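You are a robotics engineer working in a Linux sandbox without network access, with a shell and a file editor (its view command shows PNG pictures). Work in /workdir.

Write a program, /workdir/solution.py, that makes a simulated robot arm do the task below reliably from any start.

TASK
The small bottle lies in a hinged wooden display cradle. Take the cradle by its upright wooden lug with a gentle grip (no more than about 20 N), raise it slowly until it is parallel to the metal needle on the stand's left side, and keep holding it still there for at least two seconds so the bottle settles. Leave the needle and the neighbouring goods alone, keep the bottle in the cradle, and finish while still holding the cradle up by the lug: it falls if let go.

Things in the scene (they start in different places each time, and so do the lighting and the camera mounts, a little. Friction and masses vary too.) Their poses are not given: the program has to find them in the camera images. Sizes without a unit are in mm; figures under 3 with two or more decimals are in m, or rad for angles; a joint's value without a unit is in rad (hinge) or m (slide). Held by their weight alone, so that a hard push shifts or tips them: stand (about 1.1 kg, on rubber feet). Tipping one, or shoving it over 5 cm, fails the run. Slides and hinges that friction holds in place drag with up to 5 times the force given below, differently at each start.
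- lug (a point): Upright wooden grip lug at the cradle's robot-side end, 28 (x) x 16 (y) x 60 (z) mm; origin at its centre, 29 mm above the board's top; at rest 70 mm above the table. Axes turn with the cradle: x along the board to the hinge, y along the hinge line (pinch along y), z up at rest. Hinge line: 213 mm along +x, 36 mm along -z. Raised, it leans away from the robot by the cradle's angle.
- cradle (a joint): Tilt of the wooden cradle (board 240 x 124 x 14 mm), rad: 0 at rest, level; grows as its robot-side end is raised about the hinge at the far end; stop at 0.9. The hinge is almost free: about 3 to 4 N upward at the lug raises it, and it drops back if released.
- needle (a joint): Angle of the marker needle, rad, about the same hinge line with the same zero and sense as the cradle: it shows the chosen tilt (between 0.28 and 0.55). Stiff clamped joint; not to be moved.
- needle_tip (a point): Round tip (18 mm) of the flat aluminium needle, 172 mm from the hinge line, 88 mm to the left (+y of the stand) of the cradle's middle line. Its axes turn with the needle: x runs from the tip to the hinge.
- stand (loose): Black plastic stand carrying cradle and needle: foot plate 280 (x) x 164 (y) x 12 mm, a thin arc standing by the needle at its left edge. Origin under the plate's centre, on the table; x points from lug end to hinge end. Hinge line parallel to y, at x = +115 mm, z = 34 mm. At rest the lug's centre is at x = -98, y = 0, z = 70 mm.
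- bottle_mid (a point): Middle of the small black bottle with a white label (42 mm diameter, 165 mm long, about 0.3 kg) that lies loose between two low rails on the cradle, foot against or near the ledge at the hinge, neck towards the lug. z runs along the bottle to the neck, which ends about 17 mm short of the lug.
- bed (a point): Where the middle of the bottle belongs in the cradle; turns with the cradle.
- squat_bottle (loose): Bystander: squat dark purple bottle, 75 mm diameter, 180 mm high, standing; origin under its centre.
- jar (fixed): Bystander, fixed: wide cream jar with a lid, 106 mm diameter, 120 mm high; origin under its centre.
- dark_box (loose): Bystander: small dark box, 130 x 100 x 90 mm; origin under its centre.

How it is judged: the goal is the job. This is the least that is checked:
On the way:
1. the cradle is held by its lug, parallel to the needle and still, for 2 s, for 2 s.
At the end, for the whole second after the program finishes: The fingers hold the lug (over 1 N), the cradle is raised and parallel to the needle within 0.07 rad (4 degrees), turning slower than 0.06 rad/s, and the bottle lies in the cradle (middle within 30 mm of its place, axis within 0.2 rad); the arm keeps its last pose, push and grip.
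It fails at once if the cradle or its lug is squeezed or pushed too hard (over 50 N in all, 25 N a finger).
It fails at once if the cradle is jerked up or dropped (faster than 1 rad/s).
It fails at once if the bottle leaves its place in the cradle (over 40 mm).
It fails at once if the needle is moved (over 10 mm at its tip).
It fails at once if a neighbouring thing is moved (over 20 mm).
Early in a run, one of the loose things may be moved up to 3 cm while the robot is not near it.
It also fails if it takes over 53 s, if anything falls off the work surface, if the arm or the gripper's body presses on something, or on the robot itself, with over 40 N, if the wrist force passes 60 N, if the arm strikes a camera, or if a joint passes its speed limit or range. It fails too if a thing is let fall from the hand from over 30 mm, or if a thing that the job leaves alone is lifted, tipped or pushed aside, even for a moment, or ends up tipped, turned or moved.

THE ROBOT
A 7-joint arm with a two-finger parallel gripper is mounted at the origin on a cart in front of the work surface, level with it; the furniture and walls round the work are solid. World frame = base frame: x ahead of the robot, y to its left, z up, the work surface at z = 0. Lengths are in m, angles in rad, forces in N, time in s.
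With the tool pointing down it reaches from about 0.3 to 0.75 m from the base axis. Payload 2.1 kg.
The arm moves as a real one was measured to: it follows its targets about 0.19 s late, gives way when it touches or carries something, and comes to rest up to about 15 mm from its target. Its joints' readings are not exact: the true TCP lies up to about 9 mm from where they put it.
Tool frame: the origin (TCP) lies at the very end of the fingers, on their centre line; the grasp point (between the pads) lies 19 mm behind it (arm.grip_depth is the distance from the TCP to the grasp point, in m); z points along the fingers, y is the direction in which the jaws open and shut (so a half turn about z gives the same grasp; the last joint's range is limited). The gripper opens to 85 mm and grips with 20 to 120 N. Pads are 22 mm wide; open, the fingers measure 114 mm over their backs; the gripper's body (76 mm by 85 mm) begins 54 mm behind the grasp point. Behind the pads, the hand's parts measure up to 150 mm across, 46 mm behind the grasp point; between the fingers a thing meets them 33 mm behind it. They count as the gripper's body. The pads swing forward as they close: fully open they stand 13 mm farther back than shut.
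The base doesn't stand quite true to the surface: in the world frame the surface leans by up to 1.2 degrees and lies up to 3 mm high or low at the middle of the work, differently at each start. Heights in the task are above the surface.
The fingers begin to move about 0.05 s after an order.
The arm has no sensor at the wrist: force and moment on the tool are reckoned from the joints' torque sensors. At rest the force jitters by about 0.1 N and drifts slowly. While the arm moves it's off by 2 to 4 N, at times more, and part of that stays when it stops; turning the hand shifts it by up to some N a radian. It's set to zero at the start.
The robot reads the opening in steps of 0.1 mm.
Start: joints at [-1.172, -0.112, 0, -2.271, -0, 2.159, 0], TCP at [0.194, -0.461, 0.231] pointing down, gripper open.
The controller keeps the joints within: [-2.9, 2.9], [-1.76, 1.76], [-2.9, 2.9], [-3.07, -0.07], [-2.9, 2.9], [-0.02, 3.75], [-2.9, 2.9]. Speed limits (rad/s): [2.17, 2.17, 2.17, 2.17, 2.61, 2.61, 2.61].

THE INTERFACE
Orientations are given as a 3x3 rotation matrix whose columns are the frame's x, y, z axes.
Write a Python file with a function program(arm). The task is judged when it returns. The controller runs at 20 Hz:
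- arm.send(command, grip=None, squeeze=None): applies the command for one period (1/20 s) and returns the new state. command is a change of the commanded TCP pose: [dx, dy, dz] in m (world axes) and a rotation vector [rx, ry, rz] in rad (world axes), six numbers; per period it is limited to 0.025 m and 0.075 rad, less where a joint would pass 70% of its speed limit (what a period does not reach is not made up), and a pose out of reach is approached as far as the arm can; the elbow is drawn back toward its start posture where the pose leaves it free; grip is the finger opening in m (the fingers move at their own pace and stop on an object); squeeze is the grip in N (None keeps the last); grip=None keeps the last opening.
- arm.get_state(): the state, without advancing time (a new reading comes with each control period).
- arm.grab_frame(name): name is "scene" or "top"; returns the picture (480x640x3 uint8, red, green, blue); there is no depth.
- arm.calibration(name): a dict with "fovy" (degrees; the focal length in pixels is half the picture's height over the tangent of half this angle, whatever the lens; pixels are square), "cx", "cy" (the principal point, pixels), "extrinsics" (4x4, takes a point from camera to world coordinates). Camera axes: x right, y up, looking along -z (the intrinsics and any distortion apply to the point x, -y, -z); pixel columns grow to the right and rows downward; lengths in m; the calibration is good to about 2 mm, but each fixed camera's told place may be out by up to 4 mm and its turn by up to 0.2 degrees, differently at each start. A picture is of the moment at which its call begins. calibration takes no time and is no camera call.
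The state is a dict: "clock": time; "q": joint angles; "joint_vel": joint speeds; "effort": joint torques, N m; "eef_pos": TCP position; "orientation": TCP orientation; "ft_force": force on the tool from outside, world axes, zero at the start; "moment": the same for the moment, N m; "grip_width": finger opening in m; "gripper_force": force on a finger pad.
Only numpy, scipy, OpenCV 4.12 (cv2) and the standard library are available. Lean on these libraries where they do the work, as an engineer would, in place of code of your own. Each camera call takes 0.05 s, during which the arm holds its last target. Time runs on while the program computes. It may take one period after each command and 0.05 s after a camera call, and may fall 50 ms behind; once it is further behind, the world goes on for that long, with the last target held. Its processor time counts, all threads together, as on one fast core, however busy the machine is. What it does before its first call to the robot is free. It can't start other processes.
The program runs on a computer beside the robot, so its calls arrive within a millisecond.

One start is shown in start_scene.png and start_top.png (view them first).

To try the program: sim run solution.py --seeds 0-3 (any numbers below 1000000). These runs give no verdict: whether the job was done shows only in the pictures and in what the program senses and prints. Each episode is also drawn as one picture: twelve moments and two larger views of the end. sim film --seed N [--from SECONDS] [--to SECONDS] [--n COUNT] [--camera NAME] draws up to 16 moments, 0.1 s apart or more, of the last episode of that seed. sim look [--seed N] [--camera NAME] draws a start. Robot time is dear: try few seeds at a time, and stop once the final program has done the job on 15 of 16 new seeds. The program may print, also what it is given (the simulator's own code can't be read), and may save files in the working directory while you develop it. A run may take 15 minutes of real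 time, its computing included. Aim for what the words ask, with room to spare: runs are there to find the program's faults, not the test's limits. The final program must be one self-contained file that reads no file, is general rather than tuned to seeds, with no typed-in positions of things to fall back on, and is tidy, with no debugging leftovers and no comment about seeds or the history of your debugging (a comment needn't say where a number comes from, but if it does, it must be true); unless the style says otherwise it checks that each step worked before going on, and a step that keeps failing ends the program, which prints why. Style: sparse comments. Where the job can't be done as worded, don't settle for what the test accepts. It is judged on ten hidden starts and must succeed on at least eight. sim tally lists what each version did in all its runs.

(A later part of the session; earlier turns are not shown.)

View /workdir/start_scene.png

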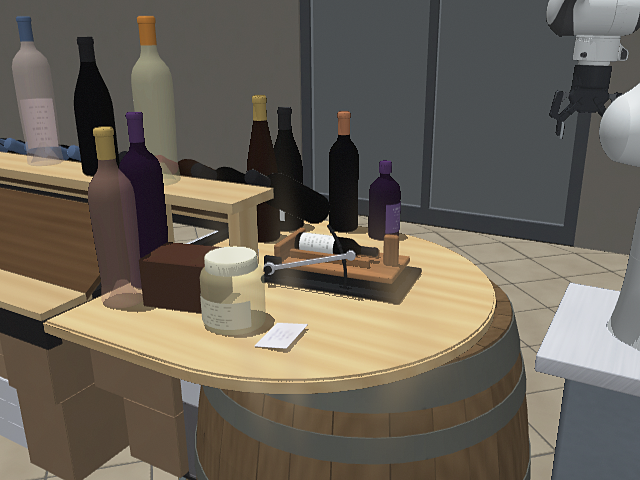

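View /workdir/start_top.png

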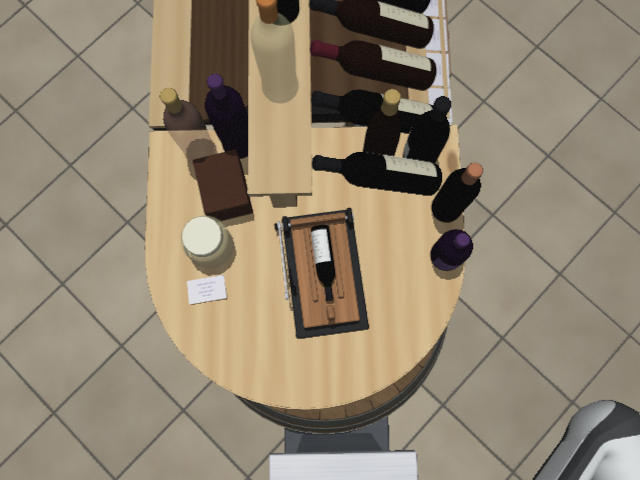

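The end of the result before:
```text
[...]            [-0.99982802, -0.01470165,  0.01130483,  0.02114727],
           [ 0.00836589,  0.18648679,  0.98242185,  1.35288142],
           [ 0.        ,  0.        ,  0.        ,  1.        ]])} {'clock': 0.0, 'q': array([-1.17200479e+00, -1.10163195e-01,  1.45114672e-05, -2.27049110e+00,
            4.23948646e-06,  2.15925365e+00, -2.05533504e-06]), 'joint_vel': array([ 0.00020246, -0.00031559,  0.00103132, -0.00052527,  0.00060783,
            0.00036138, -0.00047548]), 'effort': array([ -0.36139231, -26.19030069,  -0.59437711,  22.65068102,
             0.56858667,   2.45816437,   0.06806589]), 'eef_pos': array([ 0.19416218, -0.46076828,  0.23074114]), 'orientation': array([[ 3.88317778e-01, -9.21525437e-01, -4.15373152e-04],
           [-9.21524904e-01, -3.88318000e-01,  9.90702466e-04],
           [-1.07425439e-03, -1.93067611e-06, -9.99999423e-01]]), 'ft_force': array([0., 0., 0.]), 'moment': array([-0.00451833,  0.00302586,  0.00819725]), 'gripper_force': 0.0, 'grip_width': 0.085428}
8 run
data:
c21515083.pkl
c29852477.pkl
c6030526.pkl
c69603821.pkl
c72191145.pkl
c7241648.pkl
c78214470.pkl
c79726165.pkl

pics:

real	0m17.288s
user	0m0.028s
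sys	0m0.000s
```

```bash
cd /workdir; i=0; for h in 6030526 21515083 69603821 79726165 78214470 29852477 72191145 7241648; do mv data/c$h.pkl data/s$i.pkl; i=$((i+1)); done
cat > v.py <<'E'
import pickle,cv2,numpy as np
D=[pickle.load(open(f'data/s{i}.pkl','rb')) for i in range(8)]
print(np.std(D[0]['top'][0].astype(float)-D[0]['top'][1]))
def mos(n,x0,x1,y0,y1,s,c):
    t=[cv2.resize(d[n][0][y0:y1,x0:x1,::-1],None,fx=s,fy=s,interpolation=cv2.INTER_CUBIC) for d in D]
    cv2.imwrite(f'pics/{n}.png',np.vstack([np.hstack(t[i:i+c]) for i in range(0,8,c)]))
mos('top',220,440,160,380,2,4); mos('scene',200,480,190,330,3,2)
E
python3 v.py
```

View /workdir/pics/top.png

View /workdir/pics/scene.png

```text
1.5093221566922588
```

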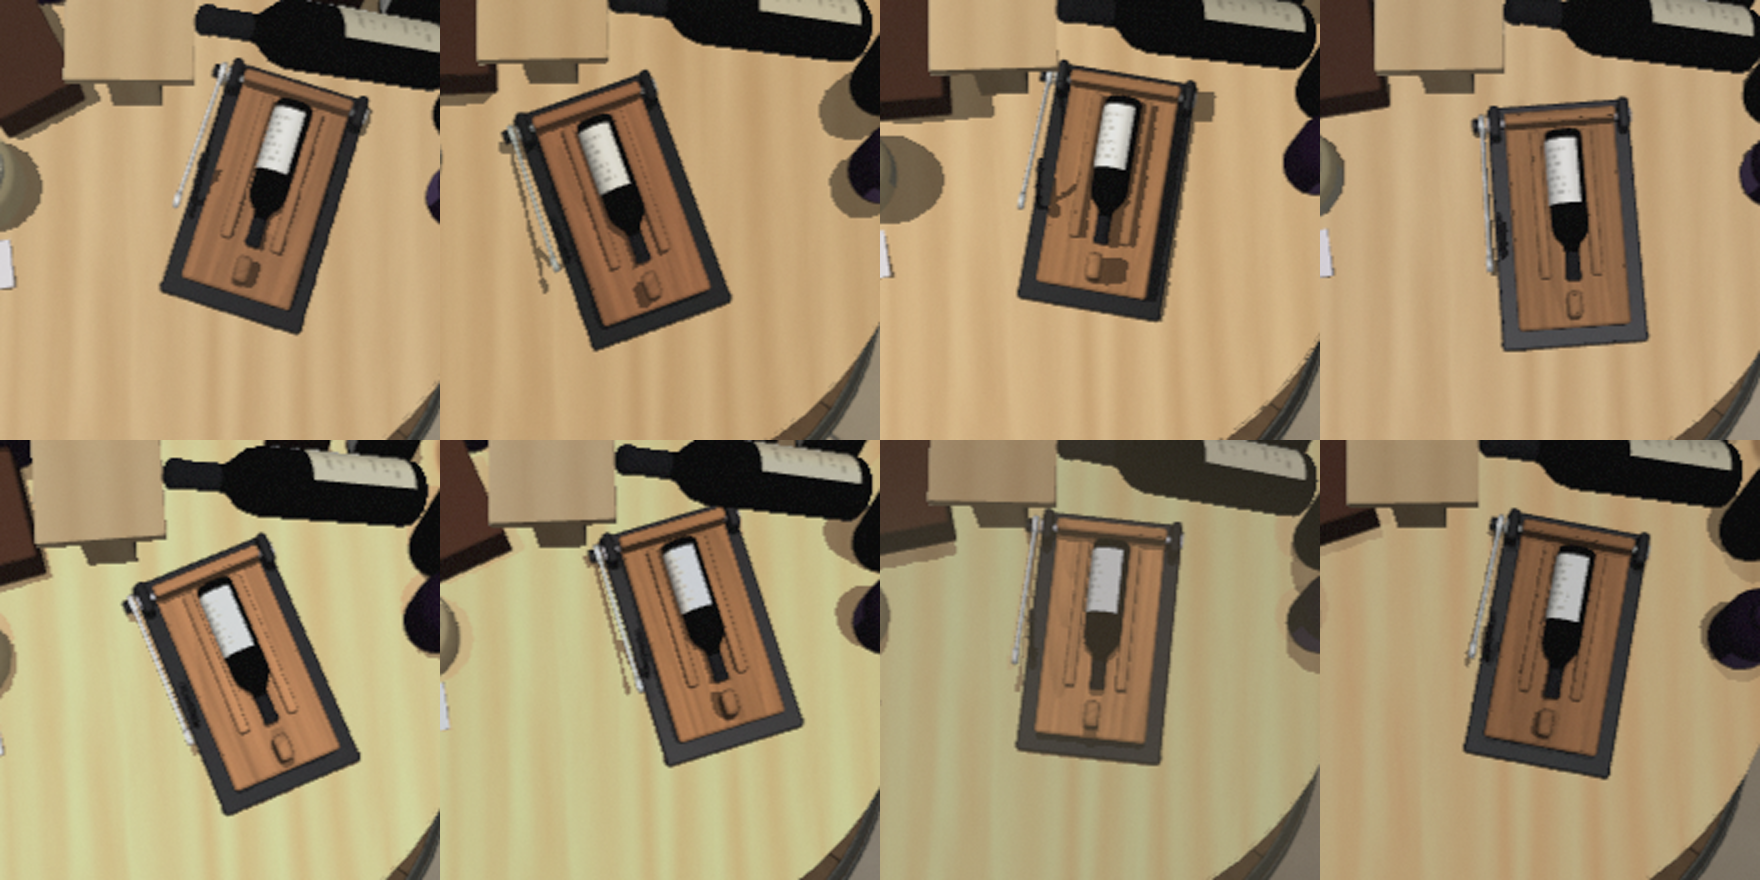

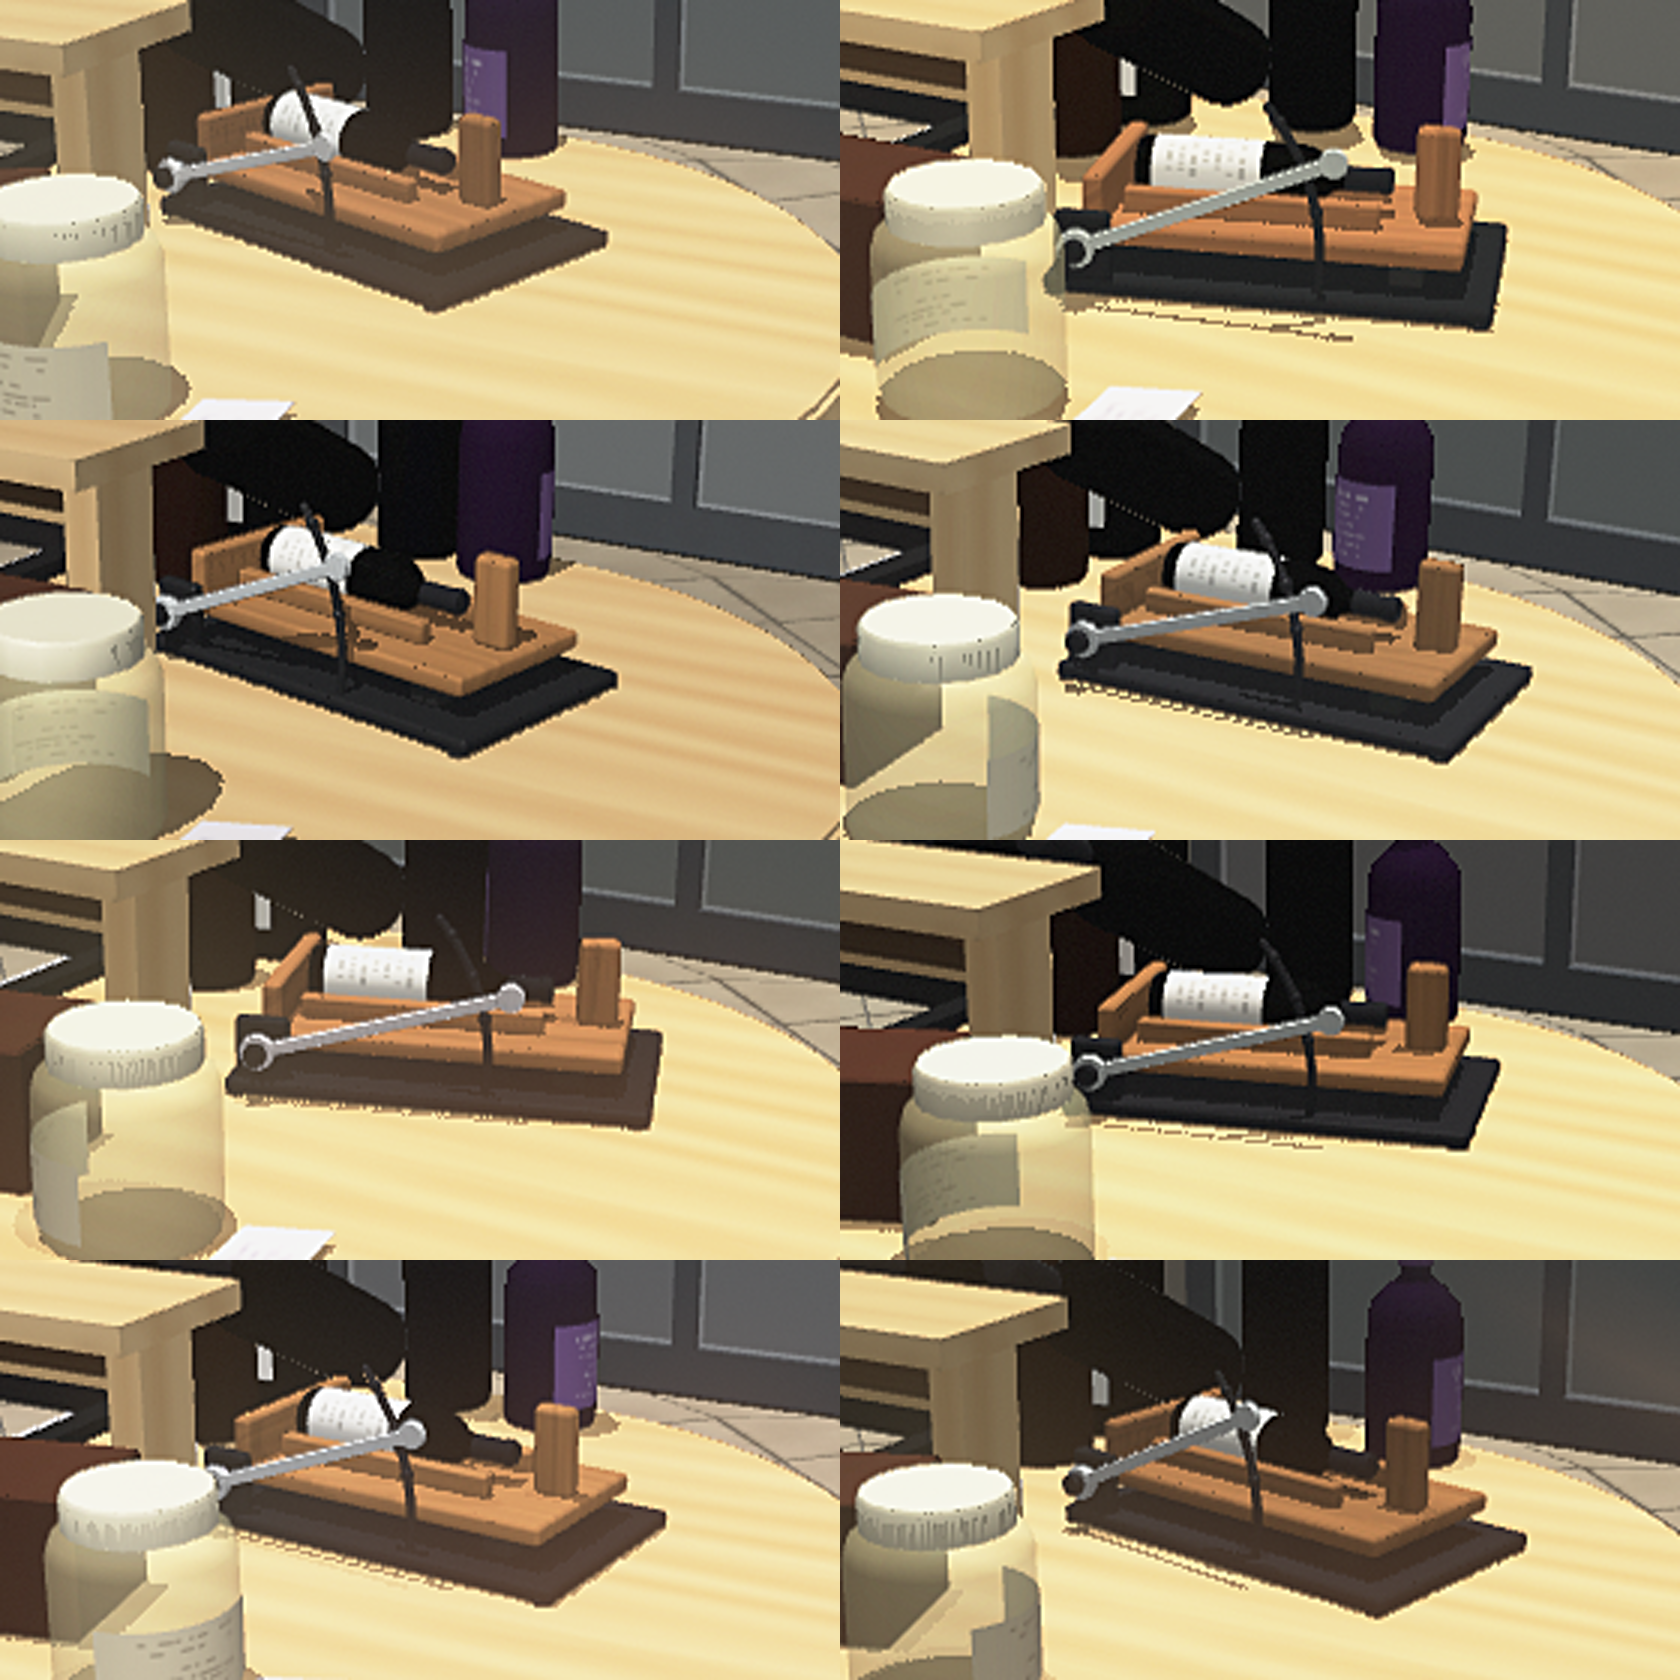

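```bash
cd /workdir; cat > vis.py <<'E'
"""Raise the display cradle by its lug until it is parallel to the needle, and hold it there."""
import cv2
import numpy as np
from scipy.ndimage import gaussian_filter1d, map_coordinates
from scipy.optimize import least_squares
from scipy.spatial.transform import Rotation

# Geometry in the stand's frame, cradle at rest (m).
HINGE = np.array([0.115, 0.0, 0.034])
LUG = np.array([-0.098, 0.0, 0.070])
PLATE_X, PLATE_Y, PLATE_TOP = 0.140, 0.082, 0.012
BOARD_END, BOARD_Y, BOARD_BOTTOM, BOARD_TOP = -0.120, 0.062, 0.027, 0.041
NEEDLE_Y, NEEDLE_LENGTH = 0.088, 0.172


class Failure(Exception):
    pass


def rot(vector):
    return Rotation.from_rotvec(vector).as_matrix()


def tilted(points, angle):
    return (np.asarray(points) - HINGE) @ rot([0, angle, 0]).T + HINGE


class Camera:
    def __init__(self, arm, name):
        cal = arm.calibration(name)
        pose = np.asarray(cal["extrinsics"])
        self.arm, self.name = arm, name
        self.axes, self.origin = pose[:3, :3], pose[:3, 3]
        self.focal = 240 / np.tan(np.radians(cal["fovy"]) / 2)
        self.centre = np.array([cal["cx"], cal["cy"]])

    def grab(self):
        return self.arm.grab_frame(self.name).astype(np.float32)

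    def project(self, points):
        p = (points - self.origin) @ self.axes
        return self.centre + self.focal * p[..., :2] * [1, -1] / -p[..., 2:]


class Stand:
    """Position, roll, pitch, yaw, then a pixel shift for each camera's calibration error."""

    def __init__(self, params):
        self.params = np.array(params, float)
        self.origin = self.params[:3]
        self.axes = Rotation.from_euler("xyz", self.params[3:6]).as_matrix()
        self.shift = {"top": self.params[6:8], "scene": self.params[8:10]}

    def world(self, points):
        return np.asarray(points) @ self.axes.T + self.origin

    def pixels(self, camera, points):
        return camera.project(self.world(points)) + self.shift[camera.name]


def sample(channel, pixels):
    return map_coordinates(channel, [pixels[..., 1], pixels[..., 0]], order=1, mode="nearest")


def coarse_stand(camera, image):
    """Match a sketch of the stand, at every yaw, to a plan view of the reachable table."""
    step, half = 0.004, 42
    xs, ys = np.arange(0.15, 1.0, step), np.arange(-0.45, 0.45, step)
    grid = np.stack(np.meshgrid(xs, ys, [BOARD_BOTTOM], indexing="ij"), -1)[:, :, 0]
    plan = sample(image[..., 1], camera.project(grid))
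    u, v = np.mgrid[-half:half + 1, -half:half + 1] * step
    best = (-1.0, None)
    for yaw in np.arange(-0.9, 0.91, 0.04):
        x, y = u * np.cos(yaw) + v * np.sin(yaw), np.abs(v * np.cos(yaw) - u * np.sin(yaw))
        sketch = np.full(x.shape, 180, np.float32)
        sketch[(np.abs(x) < PLATE_X) & (y < PLATE_Y)] = 45
        sketch[(x > BOARD_END) & (x < 0.130) & (y < BOARD_Y)] = 105
        sketch[(x > -0.065) & (x < 0.0) & (y < 0.009)] = 20
        sketch[(x > -0.020) & (x < 0.102) & (y < 0.021)] = 20
        sketch[(x > 0.020) & (x < 0.092) & (y < 0.019)] = 200
        mask = ((np.abs(x) < PLATE_X + 0.016) & (y < PLATE_Y + 0.016)).astype(np.float32)
        match = cv2.matchTemplate(plan, sketch, cv2.TM_CCOEFF_NORMED, mask=mask)
        _, score, _, (col, row) = cv2.minMaxLoc(np.nan_to_num(match, posinf=0, neginf=0))
        if score > best[0]:
            best = (score, [xs[row + half], ys[col + half], 0, 0, 0, yaw, 0, 0, 0, 0])
    return Stand(best[1]), best[0]


def edge_points(edges):
    """Points along (start, end, bright side) edges; each with a neighbour along and one across."""
    rows = []
    for start, end, bright in edges:
        along = np.subtract(end, start)
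        length = np.linalg.norm(along)
        for p in np.linspace(start, end, int(length / 0.005)):
            rows.append([p, p + 0.001 * along / length, p + 0.001 * np.array(bright)])
    return np.array(rows)


TOP_EDGES = edge_points([
    ((-PLATE_X, -0.074, 0.006), (-PLATE_X, 0.074, 0.006), (-1, 0, 0)),
    ((-0.132, -PLATE_Y, 0.010), (0.090, -PLATE_Y, 0.010), (0, -1, 0)),
    ((-0.132, PLATE_Y, 0.010), (-0.070, PLATE_Y, 0.010), (0, 1, 0)),
    ((BOARD_END, -0.056, 0.034), (BOARD_END, 0.056, 0.034), (1, 0, 0)),
    ((-0.112, -BOARD_Y, 0.039), (0.090, -BOARD_Y, 0.039), (0, 1, 0)),
    ((-0.112, BOARD_Y, 0.039), (0.090, BOARD_Y, 0.039), (0, -1, 0)),
])
PLATE_EDGES = edge_points([
    ((-0.132, PLATE_Y, 0.001), (0.110, PLATE_Y, 0.001), (0, 0, -1)),
    ((-PLATE_X, -0.074, 0.001), (-PLATE_X, 0.074, 0.001), (-1, 0, 0)),
    ((-0.135, -PLATE_Y, 0.011), (-0.119, -PLATE_Y, 0.011), (0, 0, 1)),
])
BOARD_EDGES = edge_points([
    ((-0.112, BOARD_Y, BOARD_BOTTOM), (0.060, BOARD_Y, BOARD_BOTTOM), (0, 0, 1)),
    ((BOARD_END, -0.030, BOARD_BOTTOM), (BOARD_END, 0.056, BOARD_BOTTOM), (1, 0, 0)),
])
EDGES = {"top": TOP_EDGES, "scene": np.vstack([PLATE_EDGES, BOARD_EDGES])}


def find_edges(image, pixels, reach):
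    """The steepest rise in red across each projected edge point: place, normal, and whether found."""
    along, across = pixels[:, 1] - pixels[:, 0], pixels[:, 2] - pixels[:, 0]
    normal = along[:, ::-1] * [1, -1] / np.linalg.norm(along, axis=1, keepdims=True)
    normal *= np.sign(np.sum(normal * across, axis=1, keepdims=True))
    offsets = np.arange(-reach - 1.5, reach + 1.6, 0.25)
    profile = sample(image[..., 0], pixels[:, :1] + offsets[:, None] * normal[:, None])
    slope = gaussian_filter1d(np.sqrt(profile), 2.5, axis=1, order=1, mode="nearest")
    offset = offsets[slope.argmax(axis=1)]
    found = (slope.max(axis=1) > 0.12) & (np.abs(offset) <= reach)
    return pixels[:, 0] + offset[:, None] * normal, normal, found


def refine_stand(stand, views):
    """Fit the stand's edges to (camera, image) views; also gives each view's share of inliers."""
    spread = np.array([np.inf, np.inf, 0.003, 0.012, 0.012, np.inf, 1.6, 1.6, 1.8, 1.8])

    def misfits(params):
        trial = Stand(params)
        return [np.sum((trial.pixels(camera, EDGES[camera.name][:, 0]) - place) * normal, axis=1)[found]
                for (camera, _), (place, normal, found) in zip(views, seen)]

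    def residuals(params):
        misfit = np.concatenate(misfits(params)) / 0.7
        return np.concatenate([np.sign(misfit) * np.sqrt(np.log1p((misfit / soft) ** 2)) * soft, params / spread])

    for reach in (9, 6, 3, 2):
        soft = reach / 2
        seen = [find_edges(image, stand.pixels(camera, EDGES[camera.name]), reach) for camera, image in views]
        stand = Stand(least_squares(residuals, stand.params, x_scale="jac", max_nfev=15).x)
    return stand, [np.sum(np.abs(m) < 1.2) / len(s[2]) for m, s in zip(misfits(stand.params), seen)]


def needle_angle(camera, image, stand):
    """The angle at which a pale grey stripe stands out from its two sides, and how clearly."""
    grey = np.clip(image[..., 2] - 1.5 * np.abs(image[..., 0] - image[..., 2]), 0, 150)
    angles = np.arange(0.20, 0.63, 0.002)
    a, r, w = np.meshgrid(angles, np.linspace(0.04, NEEDLE_LENGTH - 0.012, 40),
                          [-0.009, -0.003, 0, 0.003, 0.009], indexing="ij")
    points = HINGE + np.stack([w * np.sin(a) - r * np.cos(a), np.full(a.shape, NEEDLE_Y),
                               w * np.cos(a) + r * np.sin(a)], -1)
    values = sample(grey, stand.pixels(camera, points))
    score = (values[..., 1:4].mean(-1) - values[..., [0, 4]].max(-1)).clip(0).mean(-1)
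    weight = (score - 0.7 * score.max()).clip(0) + 1e-9
    return np.average(angles, weights=weight), score.max()
E
cat > t.py <<'E'
import pickle,time,sys
from vis import *
class A:
    def __init__(s,d): s.d=d
    def calibration(s,n): return s.d['cal_'+n]
    def grab_frame(s,n): return s.d[n][0]
np.set_printoptions(precision=3,suppress=True,linewidth=200)
T={'top':[],'scene':[]}
for i in range(8):
    a=A(pickle.load(open(f'data/s{i}.pkl','rb')))
    V=[(c,c.grab()) for c in (Camera(a,'top'),Camera(a,'scene'))]
    t=time.process_time(); s0,sc=coarse_stand(*V[0]); t1=time.process_time()
    s,inl=refine_stand(s0,V); na=needle_angle(*V[1],s); t2=time.process_time()
    print(i,round(sc,2),s0.params[[0,1,5]],s.params,np.array(inl),np.array(na),round(t1-t,2),round(t2-t1,2))
    for c,im in V:
        E=EDGES[c.name]; px=s.pixels(c,E); pl,n,f=find_edges(im,px,3); r=np.sum((pl-px[:,0])*n,1)
        br=np.where(np.linalg.norm(np.diff(E[:,0],axis=0),axis=1)>0.0085)[0]+1
        print('    ',c.name,np.array([np.median(x) for x in np.split(r,br)]))
        ce=s.pixels(c,[0,0,.04]).astype(int); k=5; w,h=(85,85) if c.name=='top' else (90,55)
        cr=cv2.resize(im[ce[1]-h:ce[1]+h,ce[0]-w:ce[0]+w,::-1].astype(np.uint8),None,fx=k,fy=k,interpolation=cv2.INTER_CUBIC)
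        lug=[LUG+np.array([x,y,z]) for x in(-.014,.014) for y in (-.008,.008) for z in(-.029,.03)]
        nd=tilted([HINGE+[-r,NEEDLE_Y,0] for r in np.linspace(0,.172,8)],na[0])
        for P,col in((E[:,0],(0,255,0)),(lug,(255,0,0)),(nd,(0,0,255))):
            for p in s.pixels(c,P): cv2.circle(cr,tuple(np.round((p-ce+[w,h]+.5)*k-.5).astype(int).tolist()),2,col,-1)
        T[c.name].append(cr)
cv2.imwrite('pics/top.png',np.vstack([np.hstack(T['top'][i:i+2]) for i in (0,2)]))
cv2.imwrite('pics/scene.png',np.vstack([np.hstack(T['scene'][i:i+2]) for i in (0,2,6)]))
E
python3 t.py
```

View /workdir/pics/top.png

View /workdir/pics/scene.png

```text
0 0.79 [ 0.594 -0.026 -0.3  ] [ 0.592 -0.025  0.001  0.016  0.007 -0.301  0.783 -2.519  2.13  -0.209] [0.984 0.969] [  0.312 109.029] 0.26 0.04
     top [ 0.   0.  -0.5  0.   0.   0. ]
     scene [ 0.25  0.25 -0.75  0.5   0.5 ]
1 0.85 [0.55 0.05 0.34] [ 0.552  0.052 -0.001  0.018  0.015  0.324  0.863  0.772 -0.47  -0.5  ] [1.    0.985] [ 0.375 94.556] 0.26 0.03
     top [ 0.   -0.25 -0.25  0.25  0.    0.  ]
     scene [ 0.25  0.25 -0.25  0.25  0.25]
2 0.81 [ 0.586  0.002 -0.18 ] [ 0.581  0.007 -0.     0.009 -0.001 -0.199  1.76  -1.814  1.117  2.039] [0.963 0.962] [ 0.397 86.966] 0.26 0.04
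     top [ 0.    0.   -0.25  0.25  0.    0.  ]
     scene [ 0.    0.25 -1.75  0.25  0.5 ]
3 0.83 [ 0.542 -0.014  0.06 ] [ 0.548 -0.012 -0.005  0.012 -0.018  0.059  1.23   0.951 -0.14  -1.885] [0.957 0.962] [ 0.314 92.961] 0.26 0.04
     top [ 0.25   0.    -0.25   0.375  0.25   0.25 ]
     scene [ 0.25  0.25 -0.5   0.25  0.25]
4 0.81 [ 0.558 -0.018  0.3  ] [ 0.559 -0.018  0.     0.013  0.02   0.321  1.011  0.84  -1.025 -3.058] [1.    0.969] [  0.285 135.671] 0.27 0.04
     top [ 0.    -0.125 -0.5    0.     0.     0.   ]
     scene [ 0.25  0.25 -0.25  0.75  0.5 ]
5 0.7 [ 0.59  -0.038  0.26 ] [ 0.596 -0.034 -0.003  0.026  0.     0.257  0.639  1.529 -1.464 -1.478] [1.    0.954] [  0.275 105.99 ] 0.27 0.04
     top [ 0.25 -0.25 -0.25  0.25  0.    0.25]
     scene [ 0.    0.   -0.25  0.25  0.25]
6 0.81 [ 0.574  0.002 -0.1  ] [ 0.575  0.005  0.001  0.009  0.017 -0.086  1.52   0.683 -0.266 -2.742] [1.    0.977] [ 0.356 89.757] 0.27 0.04
     top [ 0.25   0.    -0.25   0.375  0.25   0.25 ]
     scene [ 0.25  0.25 -0.75  0.5   0.5 ]
7 0.82 [ 0.566 -0.03  -0.22 ] [ 0.564 -0.028 -0.004  0.025 -0.002 -0.197  1.108 -1.244  1.365 -0.997] [1.    0.985] [ 0.463 63.443] 0.26 0.05
     top [ 0.25  0.   -0.25  0.25  0.25  0.25]
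     scene [ 0.25  0.25 -0.25  0.75  0.75]
```

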